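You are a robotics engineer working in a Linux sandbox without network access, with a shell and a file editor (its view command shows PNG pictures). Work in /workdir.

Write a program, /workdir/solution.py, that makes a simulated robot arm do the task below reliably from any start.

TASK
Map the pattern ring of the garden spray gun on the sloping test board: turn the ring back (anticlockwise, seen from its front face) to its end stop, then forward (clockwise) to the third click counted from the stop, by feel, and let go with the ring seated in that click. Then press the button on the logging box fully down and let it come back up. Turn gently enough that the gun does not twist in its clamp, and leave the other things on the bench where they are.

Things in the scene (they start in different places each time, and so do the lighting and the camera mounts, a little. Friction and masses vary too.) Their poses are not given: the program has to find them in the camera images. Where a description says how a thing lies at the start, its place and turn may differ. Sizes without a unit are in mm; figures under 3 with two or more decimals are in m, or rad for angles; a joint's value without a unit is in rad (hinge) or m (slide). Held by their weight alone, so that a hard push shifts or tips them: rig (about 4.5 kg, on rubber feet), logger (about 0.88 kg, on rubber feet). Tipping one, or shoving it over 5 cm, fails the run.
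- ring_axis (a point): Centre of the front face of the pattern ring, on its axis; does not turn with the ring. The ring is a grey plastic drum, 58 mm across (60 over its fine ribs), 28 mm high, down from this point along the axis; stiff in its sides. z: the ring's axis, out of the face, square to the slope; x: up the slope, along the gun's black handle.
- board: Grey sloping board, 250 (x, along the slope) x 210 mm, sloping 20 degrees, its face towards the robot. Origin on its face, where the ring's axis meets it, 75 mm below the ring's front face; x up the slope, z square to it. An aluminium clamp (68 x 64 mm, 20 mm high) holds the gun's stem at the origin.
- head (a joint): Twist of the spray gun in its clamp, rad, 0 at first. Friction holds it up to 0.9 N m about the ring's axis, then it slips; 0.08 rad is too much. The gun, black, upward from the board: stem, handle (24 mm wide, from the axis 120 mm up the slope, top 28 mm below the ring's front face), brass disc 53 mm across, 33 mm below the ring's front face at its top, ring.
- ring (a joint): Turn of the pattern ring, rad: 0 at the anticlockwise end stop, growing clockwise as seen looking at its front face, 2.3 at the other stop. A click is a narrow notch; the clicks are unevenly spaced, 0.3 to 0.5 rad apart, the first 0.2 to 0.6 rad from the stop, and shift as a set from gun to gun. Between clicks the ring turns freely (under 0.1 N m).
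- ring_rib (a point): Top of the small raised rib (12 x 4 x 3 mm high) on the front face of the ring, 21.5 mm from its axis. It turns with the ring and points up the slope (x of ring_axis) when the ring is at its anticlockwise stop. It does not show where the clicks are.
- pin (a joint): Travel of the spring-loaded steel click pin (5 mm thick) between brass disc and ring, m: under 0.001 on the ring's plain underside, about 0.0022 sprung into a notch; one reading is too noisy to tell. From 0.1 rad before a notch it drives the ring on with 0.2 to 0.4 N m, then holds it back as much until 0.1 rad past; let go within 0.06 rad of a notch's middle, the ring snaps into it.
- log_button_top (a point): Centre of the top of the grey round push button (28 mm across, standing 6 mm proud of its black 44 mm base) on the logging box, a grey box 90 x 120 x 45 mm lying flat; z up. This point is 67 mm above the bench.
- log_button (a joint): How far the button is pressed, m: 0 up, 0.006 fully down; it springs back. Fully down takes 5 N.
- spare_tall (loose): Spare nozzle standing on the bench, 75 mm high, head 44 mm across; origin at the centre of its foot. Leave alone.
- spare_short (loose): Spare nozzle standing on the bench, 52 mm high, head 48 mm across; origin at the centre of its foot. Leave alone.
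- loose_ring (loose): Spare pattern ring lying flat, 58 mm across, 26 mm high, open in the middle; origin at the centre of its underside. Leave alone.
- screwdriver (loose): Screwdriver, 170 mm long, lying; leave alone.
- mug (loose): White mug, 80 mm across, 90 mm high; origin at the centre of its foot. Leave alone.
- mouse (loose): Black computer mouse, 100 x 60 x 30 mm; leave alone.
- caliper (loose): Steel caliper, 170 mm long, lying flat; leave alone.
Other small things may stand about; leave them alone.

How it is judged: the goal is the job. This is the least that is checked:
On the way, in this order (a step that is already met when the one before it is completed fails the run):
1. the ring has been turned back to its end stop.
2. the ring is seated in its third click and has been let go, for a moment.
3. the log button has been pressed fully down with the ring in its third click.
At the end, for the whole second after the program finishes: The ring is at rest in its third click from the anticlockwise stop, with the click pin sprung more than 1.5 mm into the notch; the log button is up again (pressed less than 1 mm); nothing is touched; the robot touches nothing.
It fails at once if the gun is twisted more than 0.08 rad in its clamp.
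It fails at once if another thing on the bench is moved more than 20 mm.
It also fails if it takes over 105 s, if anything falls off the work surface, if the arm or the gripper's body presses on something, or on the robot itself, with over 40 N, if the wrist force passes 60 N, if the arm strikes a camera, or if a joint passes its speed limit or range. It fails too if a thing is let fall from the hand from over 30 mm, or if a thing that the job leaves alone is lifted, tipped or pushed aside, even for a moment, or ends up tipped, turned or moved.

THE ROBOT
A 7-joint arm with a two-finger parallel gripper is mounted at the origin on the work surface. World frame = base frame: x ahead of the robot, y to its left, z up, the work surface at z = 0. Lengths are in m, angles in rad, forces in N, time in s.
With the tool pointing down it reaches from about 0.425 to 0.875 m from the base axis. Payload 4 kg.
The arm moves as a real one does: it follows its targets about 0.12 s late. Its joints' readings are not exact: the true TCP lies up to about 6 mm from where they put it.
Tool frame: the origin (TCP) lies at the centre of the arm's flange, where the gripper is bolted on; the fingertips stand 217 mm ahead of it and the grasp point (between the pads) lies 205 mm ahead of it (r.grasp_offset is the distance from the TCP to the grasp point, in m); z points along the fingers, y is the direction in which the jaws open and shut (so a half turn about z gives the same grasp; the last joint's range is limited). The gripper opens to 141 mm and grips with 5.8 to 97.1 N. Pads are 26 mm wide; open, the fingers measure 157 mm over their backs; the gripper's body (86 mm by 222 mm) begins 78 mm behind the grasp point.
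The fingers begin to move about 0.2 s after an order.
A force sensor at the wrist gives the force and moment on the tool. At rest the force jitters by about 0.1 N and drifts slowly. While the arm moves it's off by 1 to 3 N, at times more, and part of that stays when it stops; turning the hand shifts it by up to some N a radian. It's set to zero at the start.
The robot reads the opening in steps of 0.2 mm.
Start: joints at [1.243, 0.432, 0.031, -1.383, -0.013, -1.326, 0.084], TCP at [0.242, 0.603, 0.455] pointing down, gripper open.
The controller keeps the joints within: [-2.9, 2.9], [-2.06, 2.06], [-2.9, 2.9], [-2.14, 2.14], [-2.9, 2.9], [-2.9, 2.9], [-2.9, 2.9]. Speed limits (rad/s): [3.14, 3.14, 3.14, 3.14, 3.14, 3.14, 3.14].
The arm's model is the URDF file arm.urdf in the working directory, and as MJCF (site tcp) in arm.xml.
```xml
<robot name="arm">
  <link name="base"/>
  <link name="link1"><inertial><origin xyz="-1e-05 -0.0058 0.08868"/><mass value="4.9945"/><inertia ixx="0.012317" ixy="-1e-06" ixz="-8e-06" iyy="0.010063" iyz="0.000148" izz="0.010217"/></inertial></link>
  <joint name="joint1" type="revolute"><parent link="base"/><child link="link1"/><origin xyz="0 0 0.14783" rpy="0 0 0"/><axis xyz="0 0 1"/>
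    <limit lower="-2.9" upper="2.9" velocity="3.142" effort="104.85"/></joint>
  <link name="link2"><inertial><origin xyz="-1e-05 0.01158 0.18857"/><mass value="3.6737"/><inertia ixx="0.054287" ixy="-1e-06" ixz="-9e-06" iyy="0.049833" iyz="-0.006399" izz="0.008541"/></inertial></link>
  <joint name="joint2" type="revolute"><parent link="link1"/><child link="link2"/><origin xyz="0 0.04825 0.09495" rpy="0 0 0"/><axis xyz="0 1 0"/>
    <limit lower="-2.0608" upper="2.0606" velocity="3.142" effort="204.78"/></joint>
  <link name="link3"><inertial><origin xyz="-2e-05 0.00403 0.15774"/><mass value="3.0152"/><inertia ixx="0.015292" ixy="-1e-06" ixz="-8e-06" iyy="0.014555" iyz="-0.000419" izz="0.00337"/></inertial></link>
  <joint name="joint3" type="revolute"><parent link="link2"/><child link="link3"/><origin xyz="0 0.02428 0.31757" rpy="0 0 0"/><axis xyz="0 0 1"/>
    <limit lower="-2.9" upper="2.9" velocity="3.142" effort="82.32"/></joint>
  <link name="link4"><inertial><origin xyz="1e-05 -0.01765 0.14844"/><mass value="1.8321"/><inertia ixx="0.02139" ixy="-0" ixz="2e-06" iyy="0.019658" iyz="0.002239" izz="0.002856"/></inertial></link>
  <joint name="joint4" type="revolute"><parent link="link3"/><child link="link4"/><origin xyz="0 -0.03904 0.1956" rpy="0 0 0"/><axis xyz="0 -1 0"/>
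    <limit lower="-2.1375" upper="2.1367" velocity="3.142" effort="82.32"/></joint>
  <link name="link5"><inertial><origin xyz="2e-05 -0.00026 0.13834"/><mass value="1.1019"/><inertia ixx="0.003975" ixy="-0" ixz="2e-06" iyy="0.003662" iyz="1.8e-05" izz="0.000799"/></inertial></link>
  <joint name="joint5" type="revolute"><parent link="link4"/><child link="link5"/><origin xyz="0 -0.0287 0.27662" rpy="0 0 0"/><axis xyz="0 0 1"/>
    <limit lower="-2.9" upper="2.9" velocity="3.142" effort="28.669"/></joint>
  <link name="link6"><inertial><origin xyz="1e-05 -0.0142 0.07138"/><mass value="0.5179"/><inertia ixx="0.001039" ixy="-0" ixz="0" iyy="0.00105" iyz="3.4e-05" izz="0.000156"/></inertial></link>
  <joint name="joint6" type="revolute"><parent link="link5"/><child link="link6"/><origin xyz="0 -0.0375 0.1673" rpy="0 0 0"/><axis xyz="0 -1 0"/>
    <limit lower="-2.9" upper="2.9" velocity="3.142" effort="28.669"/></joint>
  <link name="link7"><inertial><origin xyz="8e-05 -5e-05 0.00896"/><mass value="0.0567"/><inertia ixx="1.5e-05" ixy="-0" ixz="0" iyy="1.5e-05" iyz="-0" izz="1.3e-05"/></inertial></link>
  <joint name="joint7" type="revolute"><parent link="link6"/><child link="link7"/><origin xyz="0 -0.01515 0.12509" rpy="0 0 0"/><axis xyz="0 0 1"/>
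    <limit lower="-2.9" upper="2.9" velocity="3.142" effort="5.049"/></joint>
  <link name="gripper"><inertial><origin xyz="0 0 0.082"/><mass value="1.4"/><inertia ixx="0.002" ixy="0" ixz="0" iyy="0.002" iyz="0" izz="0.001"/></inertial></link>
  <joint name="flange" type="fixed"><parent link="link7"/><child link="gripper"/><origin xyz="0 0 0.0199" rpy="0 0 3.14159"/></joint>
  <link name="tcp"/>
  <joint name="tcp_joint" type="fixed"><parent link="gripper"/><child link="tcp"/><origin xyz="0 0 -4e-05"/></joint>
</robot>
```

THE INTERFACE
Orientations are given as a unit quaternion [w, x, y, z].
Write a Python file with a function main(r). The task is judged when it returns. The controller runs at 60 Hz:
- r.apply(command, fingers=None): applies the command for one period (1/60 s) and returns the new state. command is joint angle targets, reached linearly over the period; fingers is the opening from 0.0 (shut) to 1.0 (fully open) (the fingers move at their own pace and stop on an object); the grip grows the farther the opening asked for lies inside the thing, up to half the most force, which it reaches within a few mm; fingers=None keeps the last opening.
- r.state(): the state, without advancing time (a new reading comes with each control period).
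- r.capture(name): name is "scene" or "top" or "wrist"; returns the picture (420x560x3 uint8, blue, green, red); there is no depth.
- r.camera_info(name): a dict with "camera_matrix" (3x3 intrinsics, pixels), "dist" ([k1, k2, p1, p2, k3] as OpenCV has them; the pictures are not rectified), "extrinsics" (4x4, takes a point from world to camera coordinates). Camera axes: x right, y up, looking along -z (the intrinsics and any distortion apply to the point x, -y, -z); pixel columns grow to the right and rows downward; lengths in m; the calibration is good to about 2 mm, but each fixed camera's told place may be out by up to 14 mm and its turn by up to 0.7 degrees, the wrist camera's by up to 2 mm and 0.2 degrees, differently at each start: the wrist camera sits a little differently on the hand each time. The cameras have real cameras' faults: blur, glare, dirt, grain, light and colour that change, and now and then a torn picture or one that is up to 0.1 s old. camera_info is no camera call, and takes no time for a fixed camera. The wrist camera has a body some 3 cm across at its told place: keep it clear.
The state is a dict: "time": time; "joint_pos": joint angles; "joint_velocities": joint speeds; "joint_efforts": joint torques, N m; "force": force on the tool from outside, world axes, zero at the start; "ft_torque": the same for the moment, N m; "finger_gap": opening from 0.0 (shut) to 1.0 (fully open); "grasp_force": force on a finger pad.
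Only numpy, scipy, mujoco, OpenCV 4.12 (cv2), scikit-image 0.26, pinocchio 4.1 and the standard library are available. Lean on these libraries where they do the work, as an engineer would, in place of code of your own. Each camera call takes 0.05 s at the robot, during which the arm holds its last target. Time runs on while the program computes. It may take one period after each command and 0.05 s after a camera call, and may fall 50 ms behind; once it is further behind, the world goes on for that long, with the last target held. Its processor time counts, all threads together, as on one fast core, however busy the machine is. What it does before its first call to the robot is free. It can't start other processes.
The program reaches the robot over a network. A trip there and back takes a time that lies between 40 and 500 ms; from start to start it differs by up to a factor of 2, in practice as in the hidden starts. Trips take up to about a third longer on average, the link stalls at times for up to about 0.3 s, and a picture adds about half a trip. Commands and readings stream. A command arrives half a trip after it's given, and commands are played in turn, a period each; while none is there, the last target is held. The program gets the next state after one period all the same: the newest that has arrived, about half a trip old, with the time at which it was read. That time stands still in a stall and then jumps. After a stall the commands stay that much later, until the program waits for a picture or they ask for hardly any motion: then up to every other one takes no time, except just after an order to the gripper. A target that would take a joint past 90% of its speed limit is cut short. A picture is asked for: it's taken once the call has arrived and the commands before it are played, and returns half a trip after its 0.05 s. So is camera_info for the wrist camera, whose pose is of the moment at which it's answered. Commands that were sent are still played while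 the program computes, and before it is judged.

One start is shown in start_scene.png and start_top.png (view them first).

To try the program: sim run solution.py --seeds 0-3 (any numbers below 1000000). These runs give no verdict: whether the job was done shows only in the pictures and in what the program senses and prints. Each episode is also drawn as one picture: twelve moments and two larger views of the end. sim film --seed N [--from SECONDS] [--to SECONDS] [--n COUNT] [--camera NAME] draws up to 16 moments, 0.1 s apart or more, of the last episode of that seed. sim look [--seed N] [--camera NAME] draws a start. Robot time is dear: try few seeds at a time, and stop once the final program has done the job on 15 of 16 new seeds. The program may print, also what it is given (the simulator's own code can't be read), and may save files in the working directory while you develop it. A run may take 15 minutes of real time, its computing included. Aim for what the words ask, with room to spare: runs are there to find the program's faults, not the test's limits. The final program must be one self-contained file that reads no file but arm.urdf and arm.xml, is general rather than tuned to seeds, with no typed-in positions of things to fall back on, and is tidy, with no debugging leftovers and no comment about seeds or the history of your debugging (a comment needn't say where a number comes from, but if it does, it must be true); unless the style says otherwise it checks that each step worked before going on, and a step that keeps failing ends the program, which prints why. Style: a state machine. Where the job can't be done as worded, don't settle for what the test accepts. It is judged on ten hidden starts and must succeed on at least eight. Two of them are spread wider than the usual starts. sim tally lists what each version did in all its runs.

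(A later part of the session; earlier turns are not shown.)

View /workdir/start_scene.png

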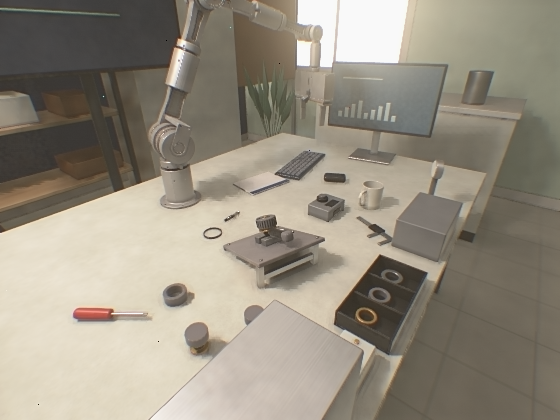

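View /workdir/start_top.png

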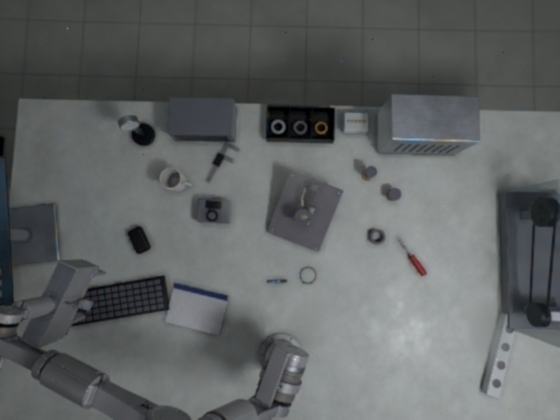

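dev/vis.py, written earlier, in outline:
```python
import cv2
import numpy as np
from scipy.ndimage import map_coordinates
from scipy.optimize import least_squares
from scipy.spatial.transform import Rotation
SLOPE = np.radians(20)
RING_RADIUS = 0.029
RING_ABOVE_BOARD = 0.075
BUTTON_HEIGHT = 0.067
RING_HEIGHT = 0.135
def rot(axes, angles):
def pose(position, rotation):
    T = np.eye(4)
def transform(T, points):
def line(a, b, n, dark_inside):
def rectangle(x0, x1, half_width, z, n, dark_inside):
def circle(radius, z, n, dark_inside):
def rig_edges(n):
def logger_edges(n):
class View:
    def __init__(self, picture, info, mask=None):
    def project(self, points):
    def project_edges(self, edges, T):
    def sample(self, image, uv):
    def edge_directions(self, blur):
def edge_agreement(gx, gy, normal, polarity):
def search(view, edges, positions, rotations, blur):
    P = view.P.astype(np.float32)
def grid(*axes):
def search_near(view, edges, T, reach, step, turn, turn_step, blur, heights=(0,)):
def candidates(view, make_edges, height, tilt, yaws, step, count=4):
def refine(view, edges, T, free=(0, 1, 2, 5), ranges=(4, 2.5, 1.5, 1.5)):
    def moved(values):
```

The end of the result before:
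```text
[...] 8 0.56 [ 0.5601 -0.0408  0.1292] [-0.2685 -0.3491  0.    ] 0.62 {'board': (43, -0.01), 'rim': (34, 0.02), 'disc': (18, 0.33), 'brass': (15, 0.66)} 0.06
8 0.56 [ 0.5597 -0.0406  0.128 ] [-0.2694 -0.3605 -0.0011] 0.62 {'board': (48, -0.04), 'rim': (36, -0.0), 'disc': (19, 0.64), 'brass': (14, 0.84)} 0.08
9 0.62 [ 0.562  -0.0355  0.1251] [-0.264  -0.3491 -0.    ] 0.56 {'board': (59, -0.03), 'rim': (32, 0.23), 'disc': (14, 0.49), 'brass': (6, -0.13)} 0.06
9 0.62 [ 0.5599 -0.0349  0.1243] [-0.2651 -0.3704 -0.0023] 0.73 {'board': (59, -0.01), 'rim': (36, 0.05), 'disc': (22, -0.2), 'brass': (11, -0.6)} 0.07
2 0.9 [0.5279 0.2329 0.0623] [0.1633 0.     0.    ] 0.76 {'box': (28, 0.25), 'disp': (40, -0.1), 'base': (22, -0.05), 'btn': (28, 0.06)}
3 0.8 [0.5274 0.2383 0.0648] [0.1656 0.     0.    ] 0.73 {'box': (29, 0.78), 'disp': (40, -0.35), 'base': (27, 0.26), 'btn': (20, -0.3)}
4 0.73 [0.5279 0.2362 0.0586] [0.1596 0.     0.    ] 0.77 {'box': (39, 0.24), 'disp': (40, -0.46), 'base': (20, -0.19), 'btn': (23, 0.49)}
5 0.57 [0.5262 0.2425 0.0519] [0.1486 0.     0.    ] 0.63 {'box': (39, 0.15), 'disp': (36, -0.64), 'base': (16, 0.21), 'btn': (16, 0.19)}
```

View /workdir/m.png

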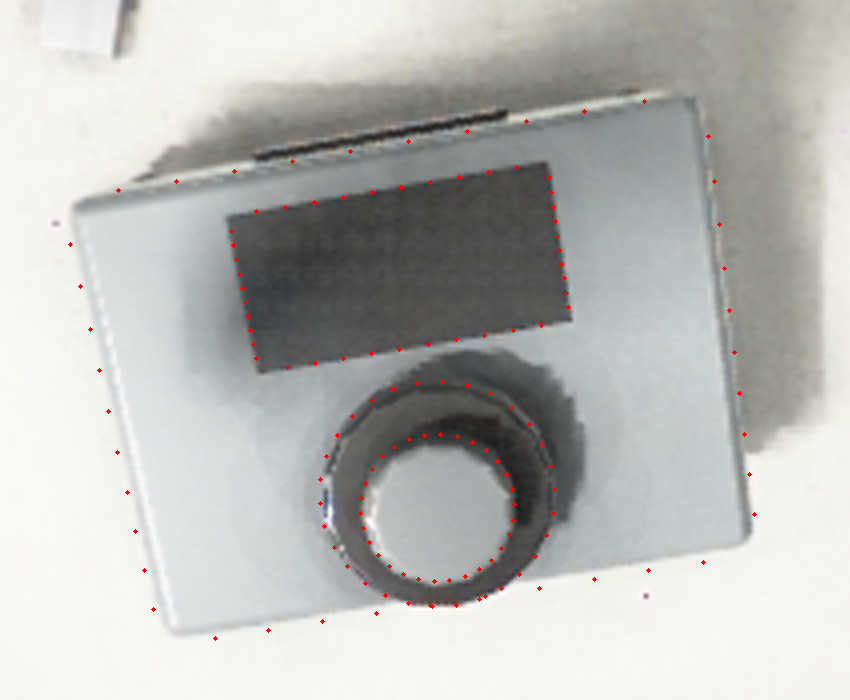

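```bash
cd /workdir; cat > dev/reach.py <<'E'
import sys,glob,pickle; sys.path.insert(0,'dev')
from vis import *
import mujoco
np.set_printoptions(precision=2,suppress=True,linewidth=150)
m=mujoco.MjModel.from_xml_path('arm.xml'); d=mujoco.MjData(m)
lim=np.array([2.9,2.06,2.9,2.14,2.9,2.9,2.9])
def fk(q):
    d.qpos[:]=q; mujoco.mj_kinematics(m,d); return pose(d.site_xpos[0],d.site_xmat[0].reshape(3,3))
def ik(T,q3):
    q=np.array([-q3,.2,q3,-1.9,0,-.8,0])
    def f(x):
        A=fk(np.insert(x,2,q3)); return np.r_[A[:3,3]-T[:3,3],Rotation.from_matrix(A[:3,:3]@T[:3,:3].T).as_rotvec()*.3]
    r=least_squares(f,np.delete(q,2)); return np.insert(r.x,2,q3),r.cost
for x,y,yaw in[(.53,0,0),(.5,-.05,0),(.48,-.13,-.34),(.46,-.1,0)]:
    B=rot('ZY',[yaw,-SLOPE]); T=pose(np.array([x,y,.13])+B[:,2]*.198,B@np.diag([1,-1,-1]))
    print(x,y,yaw)
    for q3 in(-1.6,-1.2,-.8,-.4,0,.4,.8,1.2,1.6): print('  ',ik(T,q3)[0],round(ik(T,q3)[1],6))
# rig positions relative to the fixed tray
info=pickle.load(open('data/info.pkl','rb'))['top'][0]
ref=cv2.imread('data/top/001.png',0)[105:145,255:365]; out=[]
for f in sorted(glob.glob('data/top/*.png')):
    im=cv2.imread(f); s=cv2.matchTemplate(cv2.cvtColor(im,6),ref,cv2.TM_CCOEFF_NORMED); u,v=cv2.minMaxLoc(s)[3]
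    im=cv2.warpAffine(im,np.float32([[1,0,255-u],[0,1,105-v]]),(560,420))
    T=candidates(View(im,info),rig_edges,.13,SLOPE,np.radians(np.arange(-60,61,6)),.01)[0][1]; out.append([*T[:2,3],np.hypot(*T[:2,3]),np.arctan2(T[1,0],T[0,0]),u-255,v-105])
out=np.array(out); print(out[out[:,2].argsort()])
E
OPENBLAS_NUM_THREADS=1 python3 dev/reach.py
```

```text
0.53 0 0
   [ 2.24 -0.55 -1.6  -2.14 -1.   -0.91  1.17] 0.0
   [ 0.95  0.68 -1.2  -1.93  1.01 -0.78 -0.74] 0.0
   [ 0.78  0.39 -0.8  -2.    0.5  -0.56 -0.32] 0.0
   [ 0.47  0.24 -0.4  -2.08  0.12 -0.49 -0.  ] 0.0
   [ 0.12  0.16  0.   -2.16 -0.09 -0.48  0.18] 0.0
   [-0.25  0.1   0.4  -2.23 -0.19 -0.48  0.3 ] 0.0
   [-0.61  0.07  0.8  -2.29 -0.24 -0.48  0.38] 0.0
   [-0.96  0.03  1.2  -2.33 -0.24 -0.47  0.43] 0.0
   [-1.31 -0.01  1.6  -2.35 -0.19 -0.46  0.45] 0.0
0.5 -0.05 0
   [ 2.08 -0.46 -1.6  -2.19 -0.9  -0.79  1.01] 0.0
   [ 0.87  0.62 -1.2  -1.99  0.99 -0.77 -0.86] 0.0
   [ 0.68  0.33 -0.8  -2.06  0.49 -0.55 -0.43] 0.0
   [ 0.36  0.19 -0.4  -2.13  0.17 -0.49 -0.15] 0.0
   [-0.01  0.11  0.   -2.2   0.   -0.48 -0.01] 0.0
   [-0.38  0.06  0.4  -2.27 -0.06 -0.47  0.07] 0.0
   [-0.74  0.01  0.8  -2.32 -0.05 -0.47  0.1 ] 0.0
   [-1.11 -0.05  1.2  -2.36  0.03 -0.46  0.07] 0.0
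   [-1.77 -0.55  1.6  -2.27  0.99 -0.7  -0.8 ] 0.0
0.48 -0.13 -0.34
   [ 1.96 -0.45 -1.6  -2.2  -0.94 -0.85  1.25] 0.0
   [ 0.77  0.61 -1.2  -2.01  0.91 -0.7  -0.58] 0.0
   [ 0.59  0.32 -0.8  -2.09  0.34 -0.51 -0.08] 0.0
   [ 0.26  0.18 -0.4  -2.17 -0.01 -0.47  0.22] 0.0
   [-0.12  0.1   0.   -2.24 -0.17 -0.47  0.36] 0.0
   [-0.49  0.05  0.4  -2.3  -0.22 -0.47  0.43] 0.0
   [-0.86 -0.    0.8  -2.35 -0.21 -0.46  0.45] 0.0
   [-1.23 -0.07  1.2  -2.38 -0.1  -0.45  0.41] 0.0
   [-1.85 -0.52  1.6  -2.3   0.86 -0.62 -0.47] 0.0
0.46 -0.1 0
   [ 1.89 -0.35 -1.6  -2.24 -0.74 -0.66  0.77] 0.0
   [ 0.77  0.53 -1.2  -2.05  0.96 -0.74 -0.98] 0.0
   [ 0.57  0.25 -0.8  -2.12  0.48 -0.54 -0.55] 0.0
   [ 0.23  0.13 -0.4  -2.19  0.22 -0.5  -0.33] 0.0
   [-0.15  0.06  0.   -2.25  0.11 -0.49 -0.24] 0.0
   [-0.53  0.    0.4  -2.31  0.1  -0.48 -0.21] 0.0
   [-0.91 -0.06  0.8  -2.36  0.17 -0.48 -0.24] 0.0
   [-1.3  -0.15  1.2  -2.38  0.35 -0.49 -0.37] 0.0
   [-1.8  -0.4   1.6  -2.34  0.86 -0.6  -0.81] 0.00011
[[  0.35  -0.33   0.48   0.08 162.    47.  ]
 [  0.33  -0.36   0.49   0.08 152.    45.  ]
 [  0.5    0.02   0.5   -0.27   4.    -3.  ]
 [  0.48  -0.12   0.5   -0.     8.     3.  ]
 [  0.5   -0.08   0.51   0.23  -1.     3.  ]
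 [  0.49  -0.12   0.51  -0.35   2.     2.  ]
 [  0.51  -0.05   0.52  -0.37   9.     0.  ]
 [  0.51  -0.06   0.52  -0.08   6.    -5.  ]
 [  0.52  -0.04   0.52  -0.06  -4.     3.  ]
 [  0.53  -0.06   0.54   0.26  -2.     0.  ]
 [  0.52  -0.12   0.54  -0.08   1.     6.  ]
 [  0.55  -0.05   0.55   0.08  -1.    -2.  ]
 [  0.55  -0.04   0.55  -0.27   3.    -5.  ]
 [  0.53  -0.16   0.55  -0.32   1.     1.  ]
 [  0.54  -0.1    0.55   0.1    0.     6.  ]
 [  0.56  -0.04   0.56  -0.11   8.     0.  ]
 [  0.56   0.03   0.56   0.31   5.     4.  ]
 [  0.56  -0.03   0.56  -0.29   0.     0.  ]
 [  0.56  -0.09   0.56   0.15   3.     5.  ]
 [  0.56  -0.06   0.56  -0.19   3.    -2.  ]
 [  0.55  -0.11   0.57   0.15  -1.     0.  ]
 [  0.57  -0.07   0.57   0.08   9.    -6.  ]
 [  0.57  -0.04   0.57   0.2    0.    -6.  ]
 [  0.56  -0.15   0.58   0.15   1.     3.  ]
 [  0.57  -0.13   0.58   0.02  11.    -3.  ]
 [  0.57  -0.11   0.58  -0.06   7.     6.  ]
 [  0.58  -0.1    0.59   0.25   6.     3.  ]
 [  0.58  -0.09   0.59   0.02   1.    -6.  ]
 [  0.59  -0.08   0.59   0.18   2.     1.  ]
 [  0.59  -0.03   0.59  -0.24   0.    -1.  ]
 [  0.58  -0.11   0.59   0.05   6.    -5.  ]
 [  0.59  -0.09   0.59  -0.31   8.    -4.  ]
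 [  0.6   -0.01   0.6   -0.11   7.     6.  ]
 [  0.6   -0.02   0.6   -0.01   0.    -5.  ]
 [  0.6   -0.05   0.6   -0.34  -3.     0.  ]
 [  0.6   -0.08   0.61   0.3   -1.    -6.  ]
 [  0.61  -0.02   0.61   0.13   7.     3.  ]
 [  0.61  -0.04   0.61  -0.32   1.    -2.  ]
 [  0.61  -0.03   0.61   0.28   0.     3.  ]
 [  0.61  -0.07   0.61   0.07   7.    -1.  ]
 [  0.61  -0.06   0.62  -0.34   8.    -2.  ]
 [  0.62  -0.06   0.62  -0.24   1.    -2.  ]
 [  0.6   -0.16   0.62   0.23   1.     3.  ]
 [  0.65  -0.16   0.67   0.07   0.     1.  ]
 [  0.67   0.34   0.75   0.18 131.    40.  ]
 [  0.67   0.39   0.77   0.05 141.    28.  ]
 [  0.67   0.45   0.81   0.2  134.    28.  ]
 [  0.7    0.49   0.85   0.25 149.    31.  ]
 [  0.78   0.46   0.91  -0.31 143.    48.  ]]
```

```bash
cd /workdir; cat >> dev/vis.py <<'E'


HOLE_CIRCLE = 0.0108
HOLES = 12


def on_face(view, image, T, radius, angle, height=0.0, side=0.0):
    """Sample an image on the ring's face, at clockwise angles from the up-slope direction."""
    c, s = np.cos(angle), np.sin(angle)
    points = np.stack(np.broadcast_arrays(radius * c - side * s, -radius * s - side * c, height), -1)
    return view.sample(image, view.project(transform(T, points)))


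def fit_spray_holes(view, T, radius=HOLE_CIRCLE):
    """Centre the pose on the face's circle of spray holes; also their phase and their contrast."""
    spots = cv2.GaussianBlur(view.log, (0, 0), 2.0) - cv2.GaussianBlur(view.log, (0, 0), 0.7)
    phase, pitch = 0.0, 2 * np.pi / HOLES
    for reach, turn in ((0.003, pitch / 2), (0.0005, 0.05)):
        span = np.linspace(-reach, reach, 13)
        x, y, a = grid(span, span, phase + np.linspace(-turn, turn, 13)).T[..., None]
        angle = a + pitch * np.arange(HOLES)
        points = np.stack([x + radius * np.cos(angle), y - radius * np.sin(angle), 0 * angle], -1)
        darkness = np.sort(view.sample(spots, view.project(transform(T, points))), 1)[:, 1:-2].mean(1)
        best = darkness.argmax()
        T, phase = T @ pose([x[best, 0], y[best, 0], 0], np.eye(3)), a[best, 0]
    return T, phase % pitch, darkness[best]
E
cat > dev/t_r.py <<'E'
import sys,glob,pickle,time; sys.path.insert(0,'dev')
from vis import *
np.set_printoptions(precision=4,suppress=True)
o=pickle.load(open('data/ex0.pkl','rb'))
mask=np.ones((420,560),'f4'); mask[288:]=0
T0=pose([.56,-.03,.13],rot('ZY',[-.3,-SLOPE]))
E=np.vstack([rectangle(-.125,.125,.105,-.075,20,0),circle(.029,0,40,0)]); ims=[]
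for i in range(6,10):
    v=View(o[i][2],o[i][1],mask)
    s,T=search_near(v,rig_edges(8),T0,.03,.002,.09,.03,1.5,(-.012,0,.012))
    T,f=refine(v,E,T)
    for r in (.0102,.0105,.0108,.011,.0113):
        T2,ph,dk=fit_spray_holes(v,T,r); print(i,r,(np.linalg.inv(T)@T2)[:2,3],round(ph,3),round(dk,4))
    im=on_face(v,v.log,T2,np.linspace(0,.034,200)[:,None],np.arange(0,360,.25)[None]*np.pi/180)
    ims.append(cv2.normalize(im,None,0,255,cv2.NORM_MINMAX))
m=np.vstack(ims); m[::4,::120]=0
cv2.imwrite('m.png',m)
E
python3 dev/t_r.py
```

View /workdir/m.png

```text
6 0.0102 [-0.0006 -0.0012] 0.332 0.1105
6 0.0105 [-0.0005 -0.0012] 0.332 0.1463
6 0.0108 [-0.0006 -0.0013] 0.332 0.1664
6 0.011 [-0.0007 -0.0014] 0.341 0.1685
6 0.0113 [-0.0008 -0.0013] 0.341 0.1565
7 0.0102 [-0.0011 -0.0011] 0.332 0.1156
7 0.0105 [-0.0011 -0.0011] 0.324 0.162
7 0.0108 [-0.001  -0.0013] 0.349 0.1958
7 0.011 [-0.0009 -0.0012] 0.341 0.2036
7 0.0113 [-0.0012 -0.0013] 0.324 0.1995
8 0.0102 [-0.0002 -0.0007] 0.349 0.1903
8 0.0105 [-0.0002 -0.0008] 0.349 0.2526
8 0.0108 [-0.0002 -0.0008] 0.349 0.2812
8 0.011 [-0.0002 -0.0007] 0.349 0.2879
8 0.0113 [-0.0002 -0.0008] 0.341 0.2821
9 0.0102 [-0.002  -0.0009] 0.332 0.0646
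9 0.0105 [-0.0018 -0.0008] 0.332 0.0964
9 0.0108 [-0.0016 -0.0008] 0.324 0.1184
9 0.011 [-0.0016 -0.0008] 0.332 0.1286
9 0.0113 [-0.0018 -0.0008] 0.341 0.1284
[ WARN:0@0.557] global loadsave.cpp:1063 imwrite_ Unsupported depth image for selected encoder is fallbacked to CV_8U.
```

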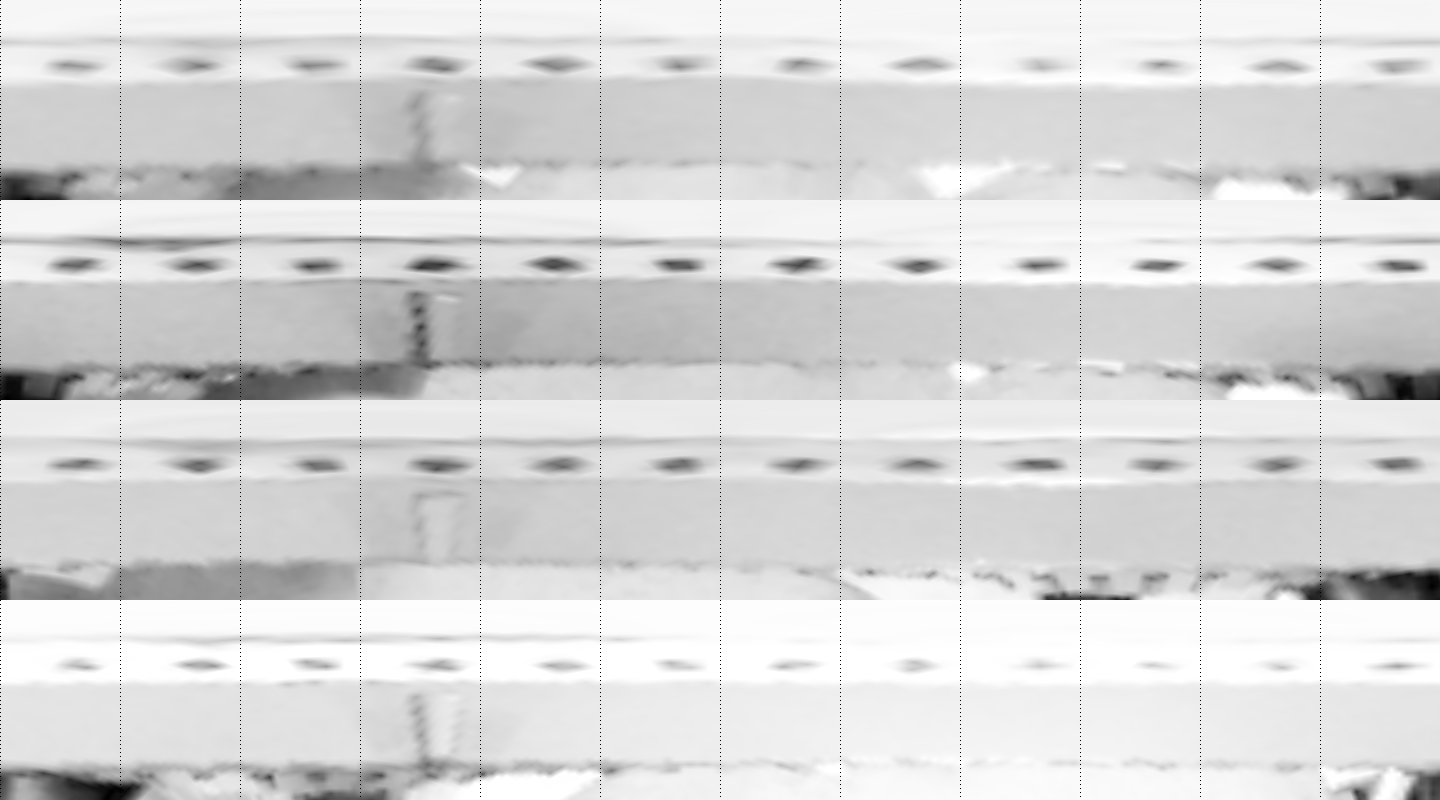

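```bash
cd /workdir; cat > dev/ctl1.py <<'E'


def rib_evidence(view, T, phase):
    """For each spray hole, how much relief the face shows on the radius through it."""
    side = np.linspace(-0.004, 0.004, 25)
    angle = phase + 2 * np.pi / HOLES * np.arange(HOLES)
    across = on_face(view, view.log, T, np.linspace(0.017, 0.026, 12), angle[:, None, None], 0.0015, side[:, None])
    return detrend(across.mean(2)).std(1)

import mujoco, pickle
from scipy.signal import detrend
DT=1/60
FLIP=np.diag([1.,-1,-1])
LIM=np.array([2.9,2.06,2.9,2.14,2.9,2.9,2.9])
class Arm:
    def __init__(self,r):
        self.m=mujoco.MjModel.from_xml_path('arm.xml'); self.d=mujoco.MjData(self.m); self.r=r
        self.s=r.state(); self.q=np.array(self.s['joint_pos']); self.log=[]; self.tag=''
    def fk(self,q):
        self.d.qpos[:]=q; mujoco.mj_kinematics(self.m,self.d); return pose(self.d.site_xpos[0],self.d.site_xmat[0].reshape(3,3))
    def ik(self,T,q):
        q=q.copy(); J=np.zeros((6,7))
        for i in range(60):
            A=self.fk(q); e=np.r_[T[:3,3]-A[:3,3],Rotation.from_matrix(T[:3,:3]@A[:3,:3].T).as_rotvec()]
            if abs(e).max()<1e-6:break
            mujoco.mj_comPos(self.m,self.d); mujoco.mj_jacSite(self.m,self.d,J[:3],J[3:],0); J[:,2]=0
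            dq=J.T@np.linalg.solve(J@J.T+1e-6*np.eye(6),e); q+=dq*min(1,.3/abs(dq).max())
        return q
    def step(self,q=None,f=None):
        if q is not None:self.q=q
        self.s=self.r.apply(self.q,f); self.log.append((self.tag,self.q.copy(),self.s)); return self.s
    def hold(self,t,f=None):
        for i in range(int(t*60)): self.step(None,f)
    def move(self,T,f=None):
        q0=self.q; q1=self.ik(T,q0); n=int(60*max(.8,(abs(q1-q0)/[.7,.7,.7,.7,1,1,1.3]).max()))
        for i in range(1,n+1):
            s=i/n; self.step(q0+(q1-q0)*s**3*(10-15*s+6*s*s),f)
    def look(self):
        self.hold(.5); im=self.r.capture('wrist'); c=self.r.camera_info('wrist')
        mask=np.ones((420,560),'f4'); mask[288:]=0
        return View(im,c,mask)
def tool(T,h,turn,off=0): return pose(T[:3,3]+T[:3,2]*(h+.217)+off,T[:3,:3]@FLIP@rot('z',turn))
def main(r):
    np.set_printoptions(precision=4,suppress=True)
    a=Arm(r); v=View(r.capture('top'),r.camera_info('top'))
    T=candidates(v,rig_edges,.13,SLOPE,np.radians(np.arange(-60,61,6)),.01)[0][1]
    L=candidates(v,logger_edges,BUTTON_HEIGHT,0,np.radians(np.arange(-180,180,15)),.008)[0][1]
    E=np.vstack([rectangle(-.125,.125,.105,-.075,20,0),circle(.029,0,40,0)])
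    a.move(tool(T,.13,0),.65); v=a.look()
    s,T=search_near(v,rig_edges(8),T,.03,.002,.09,.03,1.5,(-.012,0,.012)); T,f=refine(v,E,T); print(s,f,T[:3,3])
    Ts=[];ev=0
    for t in(-1.57,1.57):
        a.move(tool(T,.05,t)); v=a.look(); s,U=search_near(v,rig_edges(8),T,.008,.001,.02,.01,1.2); U,f=refine(v,E,U); U,ph,dk=fit_spray_holes(v,U,.011)
        e=rib_evidence(v,U,ph); ev=ev+e; print(s,f,U[:3,3],ph,dk,e); Ts.append(U)
    T[:3,:3]=U[:3,:3]; T[:3,3]=(Ts[0][:3,3]+Ts[1][:3,3])/2; th=ph+ev.argmax()*np.pi/6; print('theta',th)
    turn=th-1.15; a.move(tool(T,.02,turn)); a.tag='down'; a.move(tool(T,-.017,turn)); a.hold(1)
    F0=np.mean([l[2]['force'] for l in a.log[-15:]],0); t0=np.mean([l[2]['ft_torque'] for l in a.log[-15:]],0)@-T[:3,2]
    a.tag='grip'
    for f in np.linspace(.5,.36,180): a.step(None,f)
    a.hold(1); off=np.zeros(3)
    def tick(turn):
        nonlocal off
        F=a.s['force']-F0; n=np.linalg.norm(F); off=off+F*max(0,1-2/n)*1e-4*DT
        a.step(a.ik(tool(T,-.017,turn,off),a.q))
        return -(a.s['ft_torque']@-T[:3,2]-t0)
    a.tag='centre'
    for i in range(120): tick(turn)
    a.tag='back'; stop=-1.15
    while turn>stop-.06:
        turn-=DT*(.2 if turn>stop+.12 else .025); tq=tick(turn)
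        if tq<-.6: break
    a.tag='hold'
    for i in range(50): tick(turn)
    a.tag='fwd'
    while turn<stop+1.8:
        turn+=DT*.15; tick(turn)
    a.tag='open'
    for i in range(50): tick(turn)
    a.hold(1.5,.65); a.move(tool(T,.05,turn)); v=a.look(); s,U=search_near(v,rig_edges(8),T,.008,.001,.02,.01,1.2); U,f=refine(v,E,U); U,ph,dk=fit_spray_holes(v,U,.011); print(ph+rib_evidence(v,U,ph).argmax()*np.pi/6)
    L[:3,:3]=rot('z',np.arctan2(L[1,3],L[0,3])); 
    a.move(tool(T,.12,0)); a.move(tool(L,.07,0),.65); v=a.look()
    s,L2=search_near(v,logger_edges(8),L,.03,.002,3.14,.1,1.5); L2,f=refine(v,logger_edges(12),L2); print(s,f,L2[:3,3]); L[:3,3]=L2[:3,3]
    a.hold(1.5,0); a.move(tool(L,.012,0)); a.hold(1); a.tag='press'; F0=np.mean([l[2]['force'] for l in a.log[-15:]],0); h=.012
    while h>-.02 and (a.s['force']-F0)[2]<9:
        h-=DT*.002; a.step(a.ik(tool(L,h,0),a.q))
    a.hold(1); a.move(tool(L,.05,0)); a.hold(.5)
    pickle.dump((a.log,T,L),open('data/exp1.pkl','wb'))
E
cat dev/vis.py dev/ctl1.py > dev/exp1.py; sim run dev/exp1.py --seeds 0; python3 -c "import matplotlib; print(matplotlib.__version__)"
```

```text
seed 0: ran (66.61 s, 0.89 s of it while the program computed)
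  peaks (forces smoothed over 0.04 s; joint_speed as a share of its limit): {'wrist_N': 11.68, 'joint_speed': 0.78}
  printed:
    0.49516082 0.575 [ 0.5579 -0.0375  0.127 ]
    0.5268361 0.6 [ 0.56   -0.0447  0.1281] 0.3490658503988659 0.3260764 [0.002  0.002  0.0068 0.0392 0.006  0.0012 0.001  0.002  0.0016 0.0017
     0.0014 0.0011]
    0.52170867 0.4166666666666667 [ 0.5596 -0.0347  0.1255] 0.33239918373219923 0.1878352 [0.001  0.0017 0.0036 0.0741 0.0029 0.0008 0.0012 0.0008 0.0008 0.0007
     0.0014 0.001 ]
    theta 1.903195510527096
    1.903195510527096
    0.84899914 0.7380952380952381 [0.5284 0.2369 0.0642]
seed 0 drawn, picture: /workdir/pics/film_3_0.png
1 run
Traceback (most recent call last):
  File "<string>", line 1, in <module>
    import matplotlib; print(matplotlib.__version__)
    ^^^^^^^^^^^^^^^^^
ModuleNotFoundError: No module named 'matplotlib'
```

```bash
cd /workdir; cat > dev/plot.py <<'E'
import cv2,numpy as np
C=[(200,0,0),(0,150,0),(0,0,220),(0,150,200),(150,0,150),(90,90,90),(200,200,0)]
def plot(series,title='',W=1600,H=260,ylim=None):
    im=np.full((H,W,3),255,'u1'); X=np.concatenate([s[0] for s in series]); Y=np.concatenate([s[1] for s in series])
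    x0,x1=X.min(),X.max(); y0,y1=ylim or (Y.min(),Y.max()+1e-9)
    fx=lambda x:(60+(x-x0)/(x1-x0)*(W-70)); fy=lambda y:(H-20-(y-y0)/(y1-y0)*(H-35))
    def ticks(a,b,n):
        s=10**np.floor(np.log10((b-a)/n)); s*=min(k for k in(1,2,5,10) if (b-a)/(s*k)<=n); return np.arange(np.ceil(a/s)*s,b,s)
    for t in ticks(x0,x1,W//70): cv2.line(im,(int(fx(t)),0),(int(fx(t)),H-20),(225,)*3); cv2.putText(im,f'{t:.4g}',(int(fx(t))-10,H-5),0,.4,(0,0,0))
    for t in ticks(y0,y1,8): cv2.line(im,(60,int(fy(t))),(W,int(fy(t))),(225,)*3); cv2.putText(im,f'{round(t,6):.4g}',(2,int(fy(t))+4),0,.4,(0,0,0))
    for i,(x,y) in enumerate(series): cv2.polylines(im,[np.c_[fx(x),fy(y)].astype('i4')],False,C[i%7],1,cv2.LINE_AA)
    cv2.putText(im,title,(70,14),0,.5,(0,0,0)); return im
E
cat > dev/a1.py <<'E'
import sys,pickle; sys.path.insert(0,'dev')
from plot import *; from exp1 import *
log,T,L=pickle.load(open('data/exp1.pkl','rb'))
class R: state=lambda s:log[0][2]
a=Arm(R()); tag=np.array([l[0] for l in log]); qc=np.array([l[1] for l in log]); g=lambda k:np.array([l[2][k] for l in log])
t,q,F,M=g('time'),g('joint_pos'),g('force'),g('ft_torque'); P=np.array([a.fk(x) for x in q]); Pc=np.array([a.fk(x) for x in qc])
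Ft=np.einsum('nji,nj->ni',P[:,:3,:3],F); Mt=np.einsum('nji,nj->ni',P[:,:3,:3],M)
k=np.isin(tag,['down','grip','centre','back','hold','fwd']); b=np.isin(tag,['back','hold']); f=tag=='fwd'; p=np.nonzero(tag=='press')[0][:-90]
gr=(P[:,:3,3]+.205*P[:,:3,2]-T[:3,3])@T[:3,:3]*1e3; gc=(Pc[:,:3,3]+.205*Pc[:,:3,2]-T[:3,3])@T[:3,:3]*1e3
k2=k&(tag!='down')
cv2.imwrite('m.png',np.vstack([plot([(t[k],Ft[k,i]) for i in range(3)],'F tool'),plot([(t[k2],gr[k2,i]) for i in range(3)]+[(t[k2],gc[k2,i]) for i in range(3)],'pos meas, cmd'),plot([(t[k],g('grasp_force')[k]),(t[k],g('finger_gap')[k]*141)],'grip'),plot([(q[b,6],-Mt[b,2]),(q[f,6],-Mt[f,2])],'torque vs q7',H=400),plot([(t[k],qc[k,6]-q[k,6])],'lead'),plot([(P[p,2,3]*1e3-217,F[p,2]),(Pc[p,2,3]*1e3-217,F[p,2])],'press')]))
i=np.nonzero(tag=='hold')[0][0]
for j in range(i-50,i+50,4): print(t[j],qc[j,6].round(4),q[j,6].round(4),-Mt[j,2].round(3))
E
python3 dev/a1.py
```

View /workdir/m.png

View /workdir/pics/film_3_0.png

```text
32.275 -0.5835 -0.5699 0.011
32.3083 -0.5851 -0.5707 -0.014
32.4 -0.5867 -0.573 0.005
32.4583 -0.5883 -0.5741 -0.046
32.525 -0.59 -0.5754 -0.079
32.6167 -0.5916 -0.5773 -0.158
32.6417 -0.5932 -0.5778 -0.195
32.75 -0.5948 -0.5801 -0.28
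32.8083 -0.5964 -0.5815 -0.309
32.875 -0.598 -0.5829 -0.397
32.95 -0.5996 -0.5846 -0.464
32.9833 -0.6013 -0.5854 -0.487
33.075 -0.6029 -0.5875 -0.563
33.1417 -0.6033 -0.5888 -0.686
33.2 -0.6033 -0.5902 -0.761
33.2833 -0.6033 -0.5921 -0.809
33.3417 -0.6033 -0.5932 -0.841
33.4167 -0.6033 -0.5946 -0.893
33.475 -0.6033 -0.596 -0.891
33.525 -0.6033 -0.5972 -0.9
33.6083 -0.6033 -0.5991 -0.905
33.675 -0.6033 -0.5999 -0.888
33.7333 -0.6033 -0.6002 -0.895
33.8167 -0.6033 -0.6004 -0.898
33.875 -0.6033 -0.6004 -0.896
```

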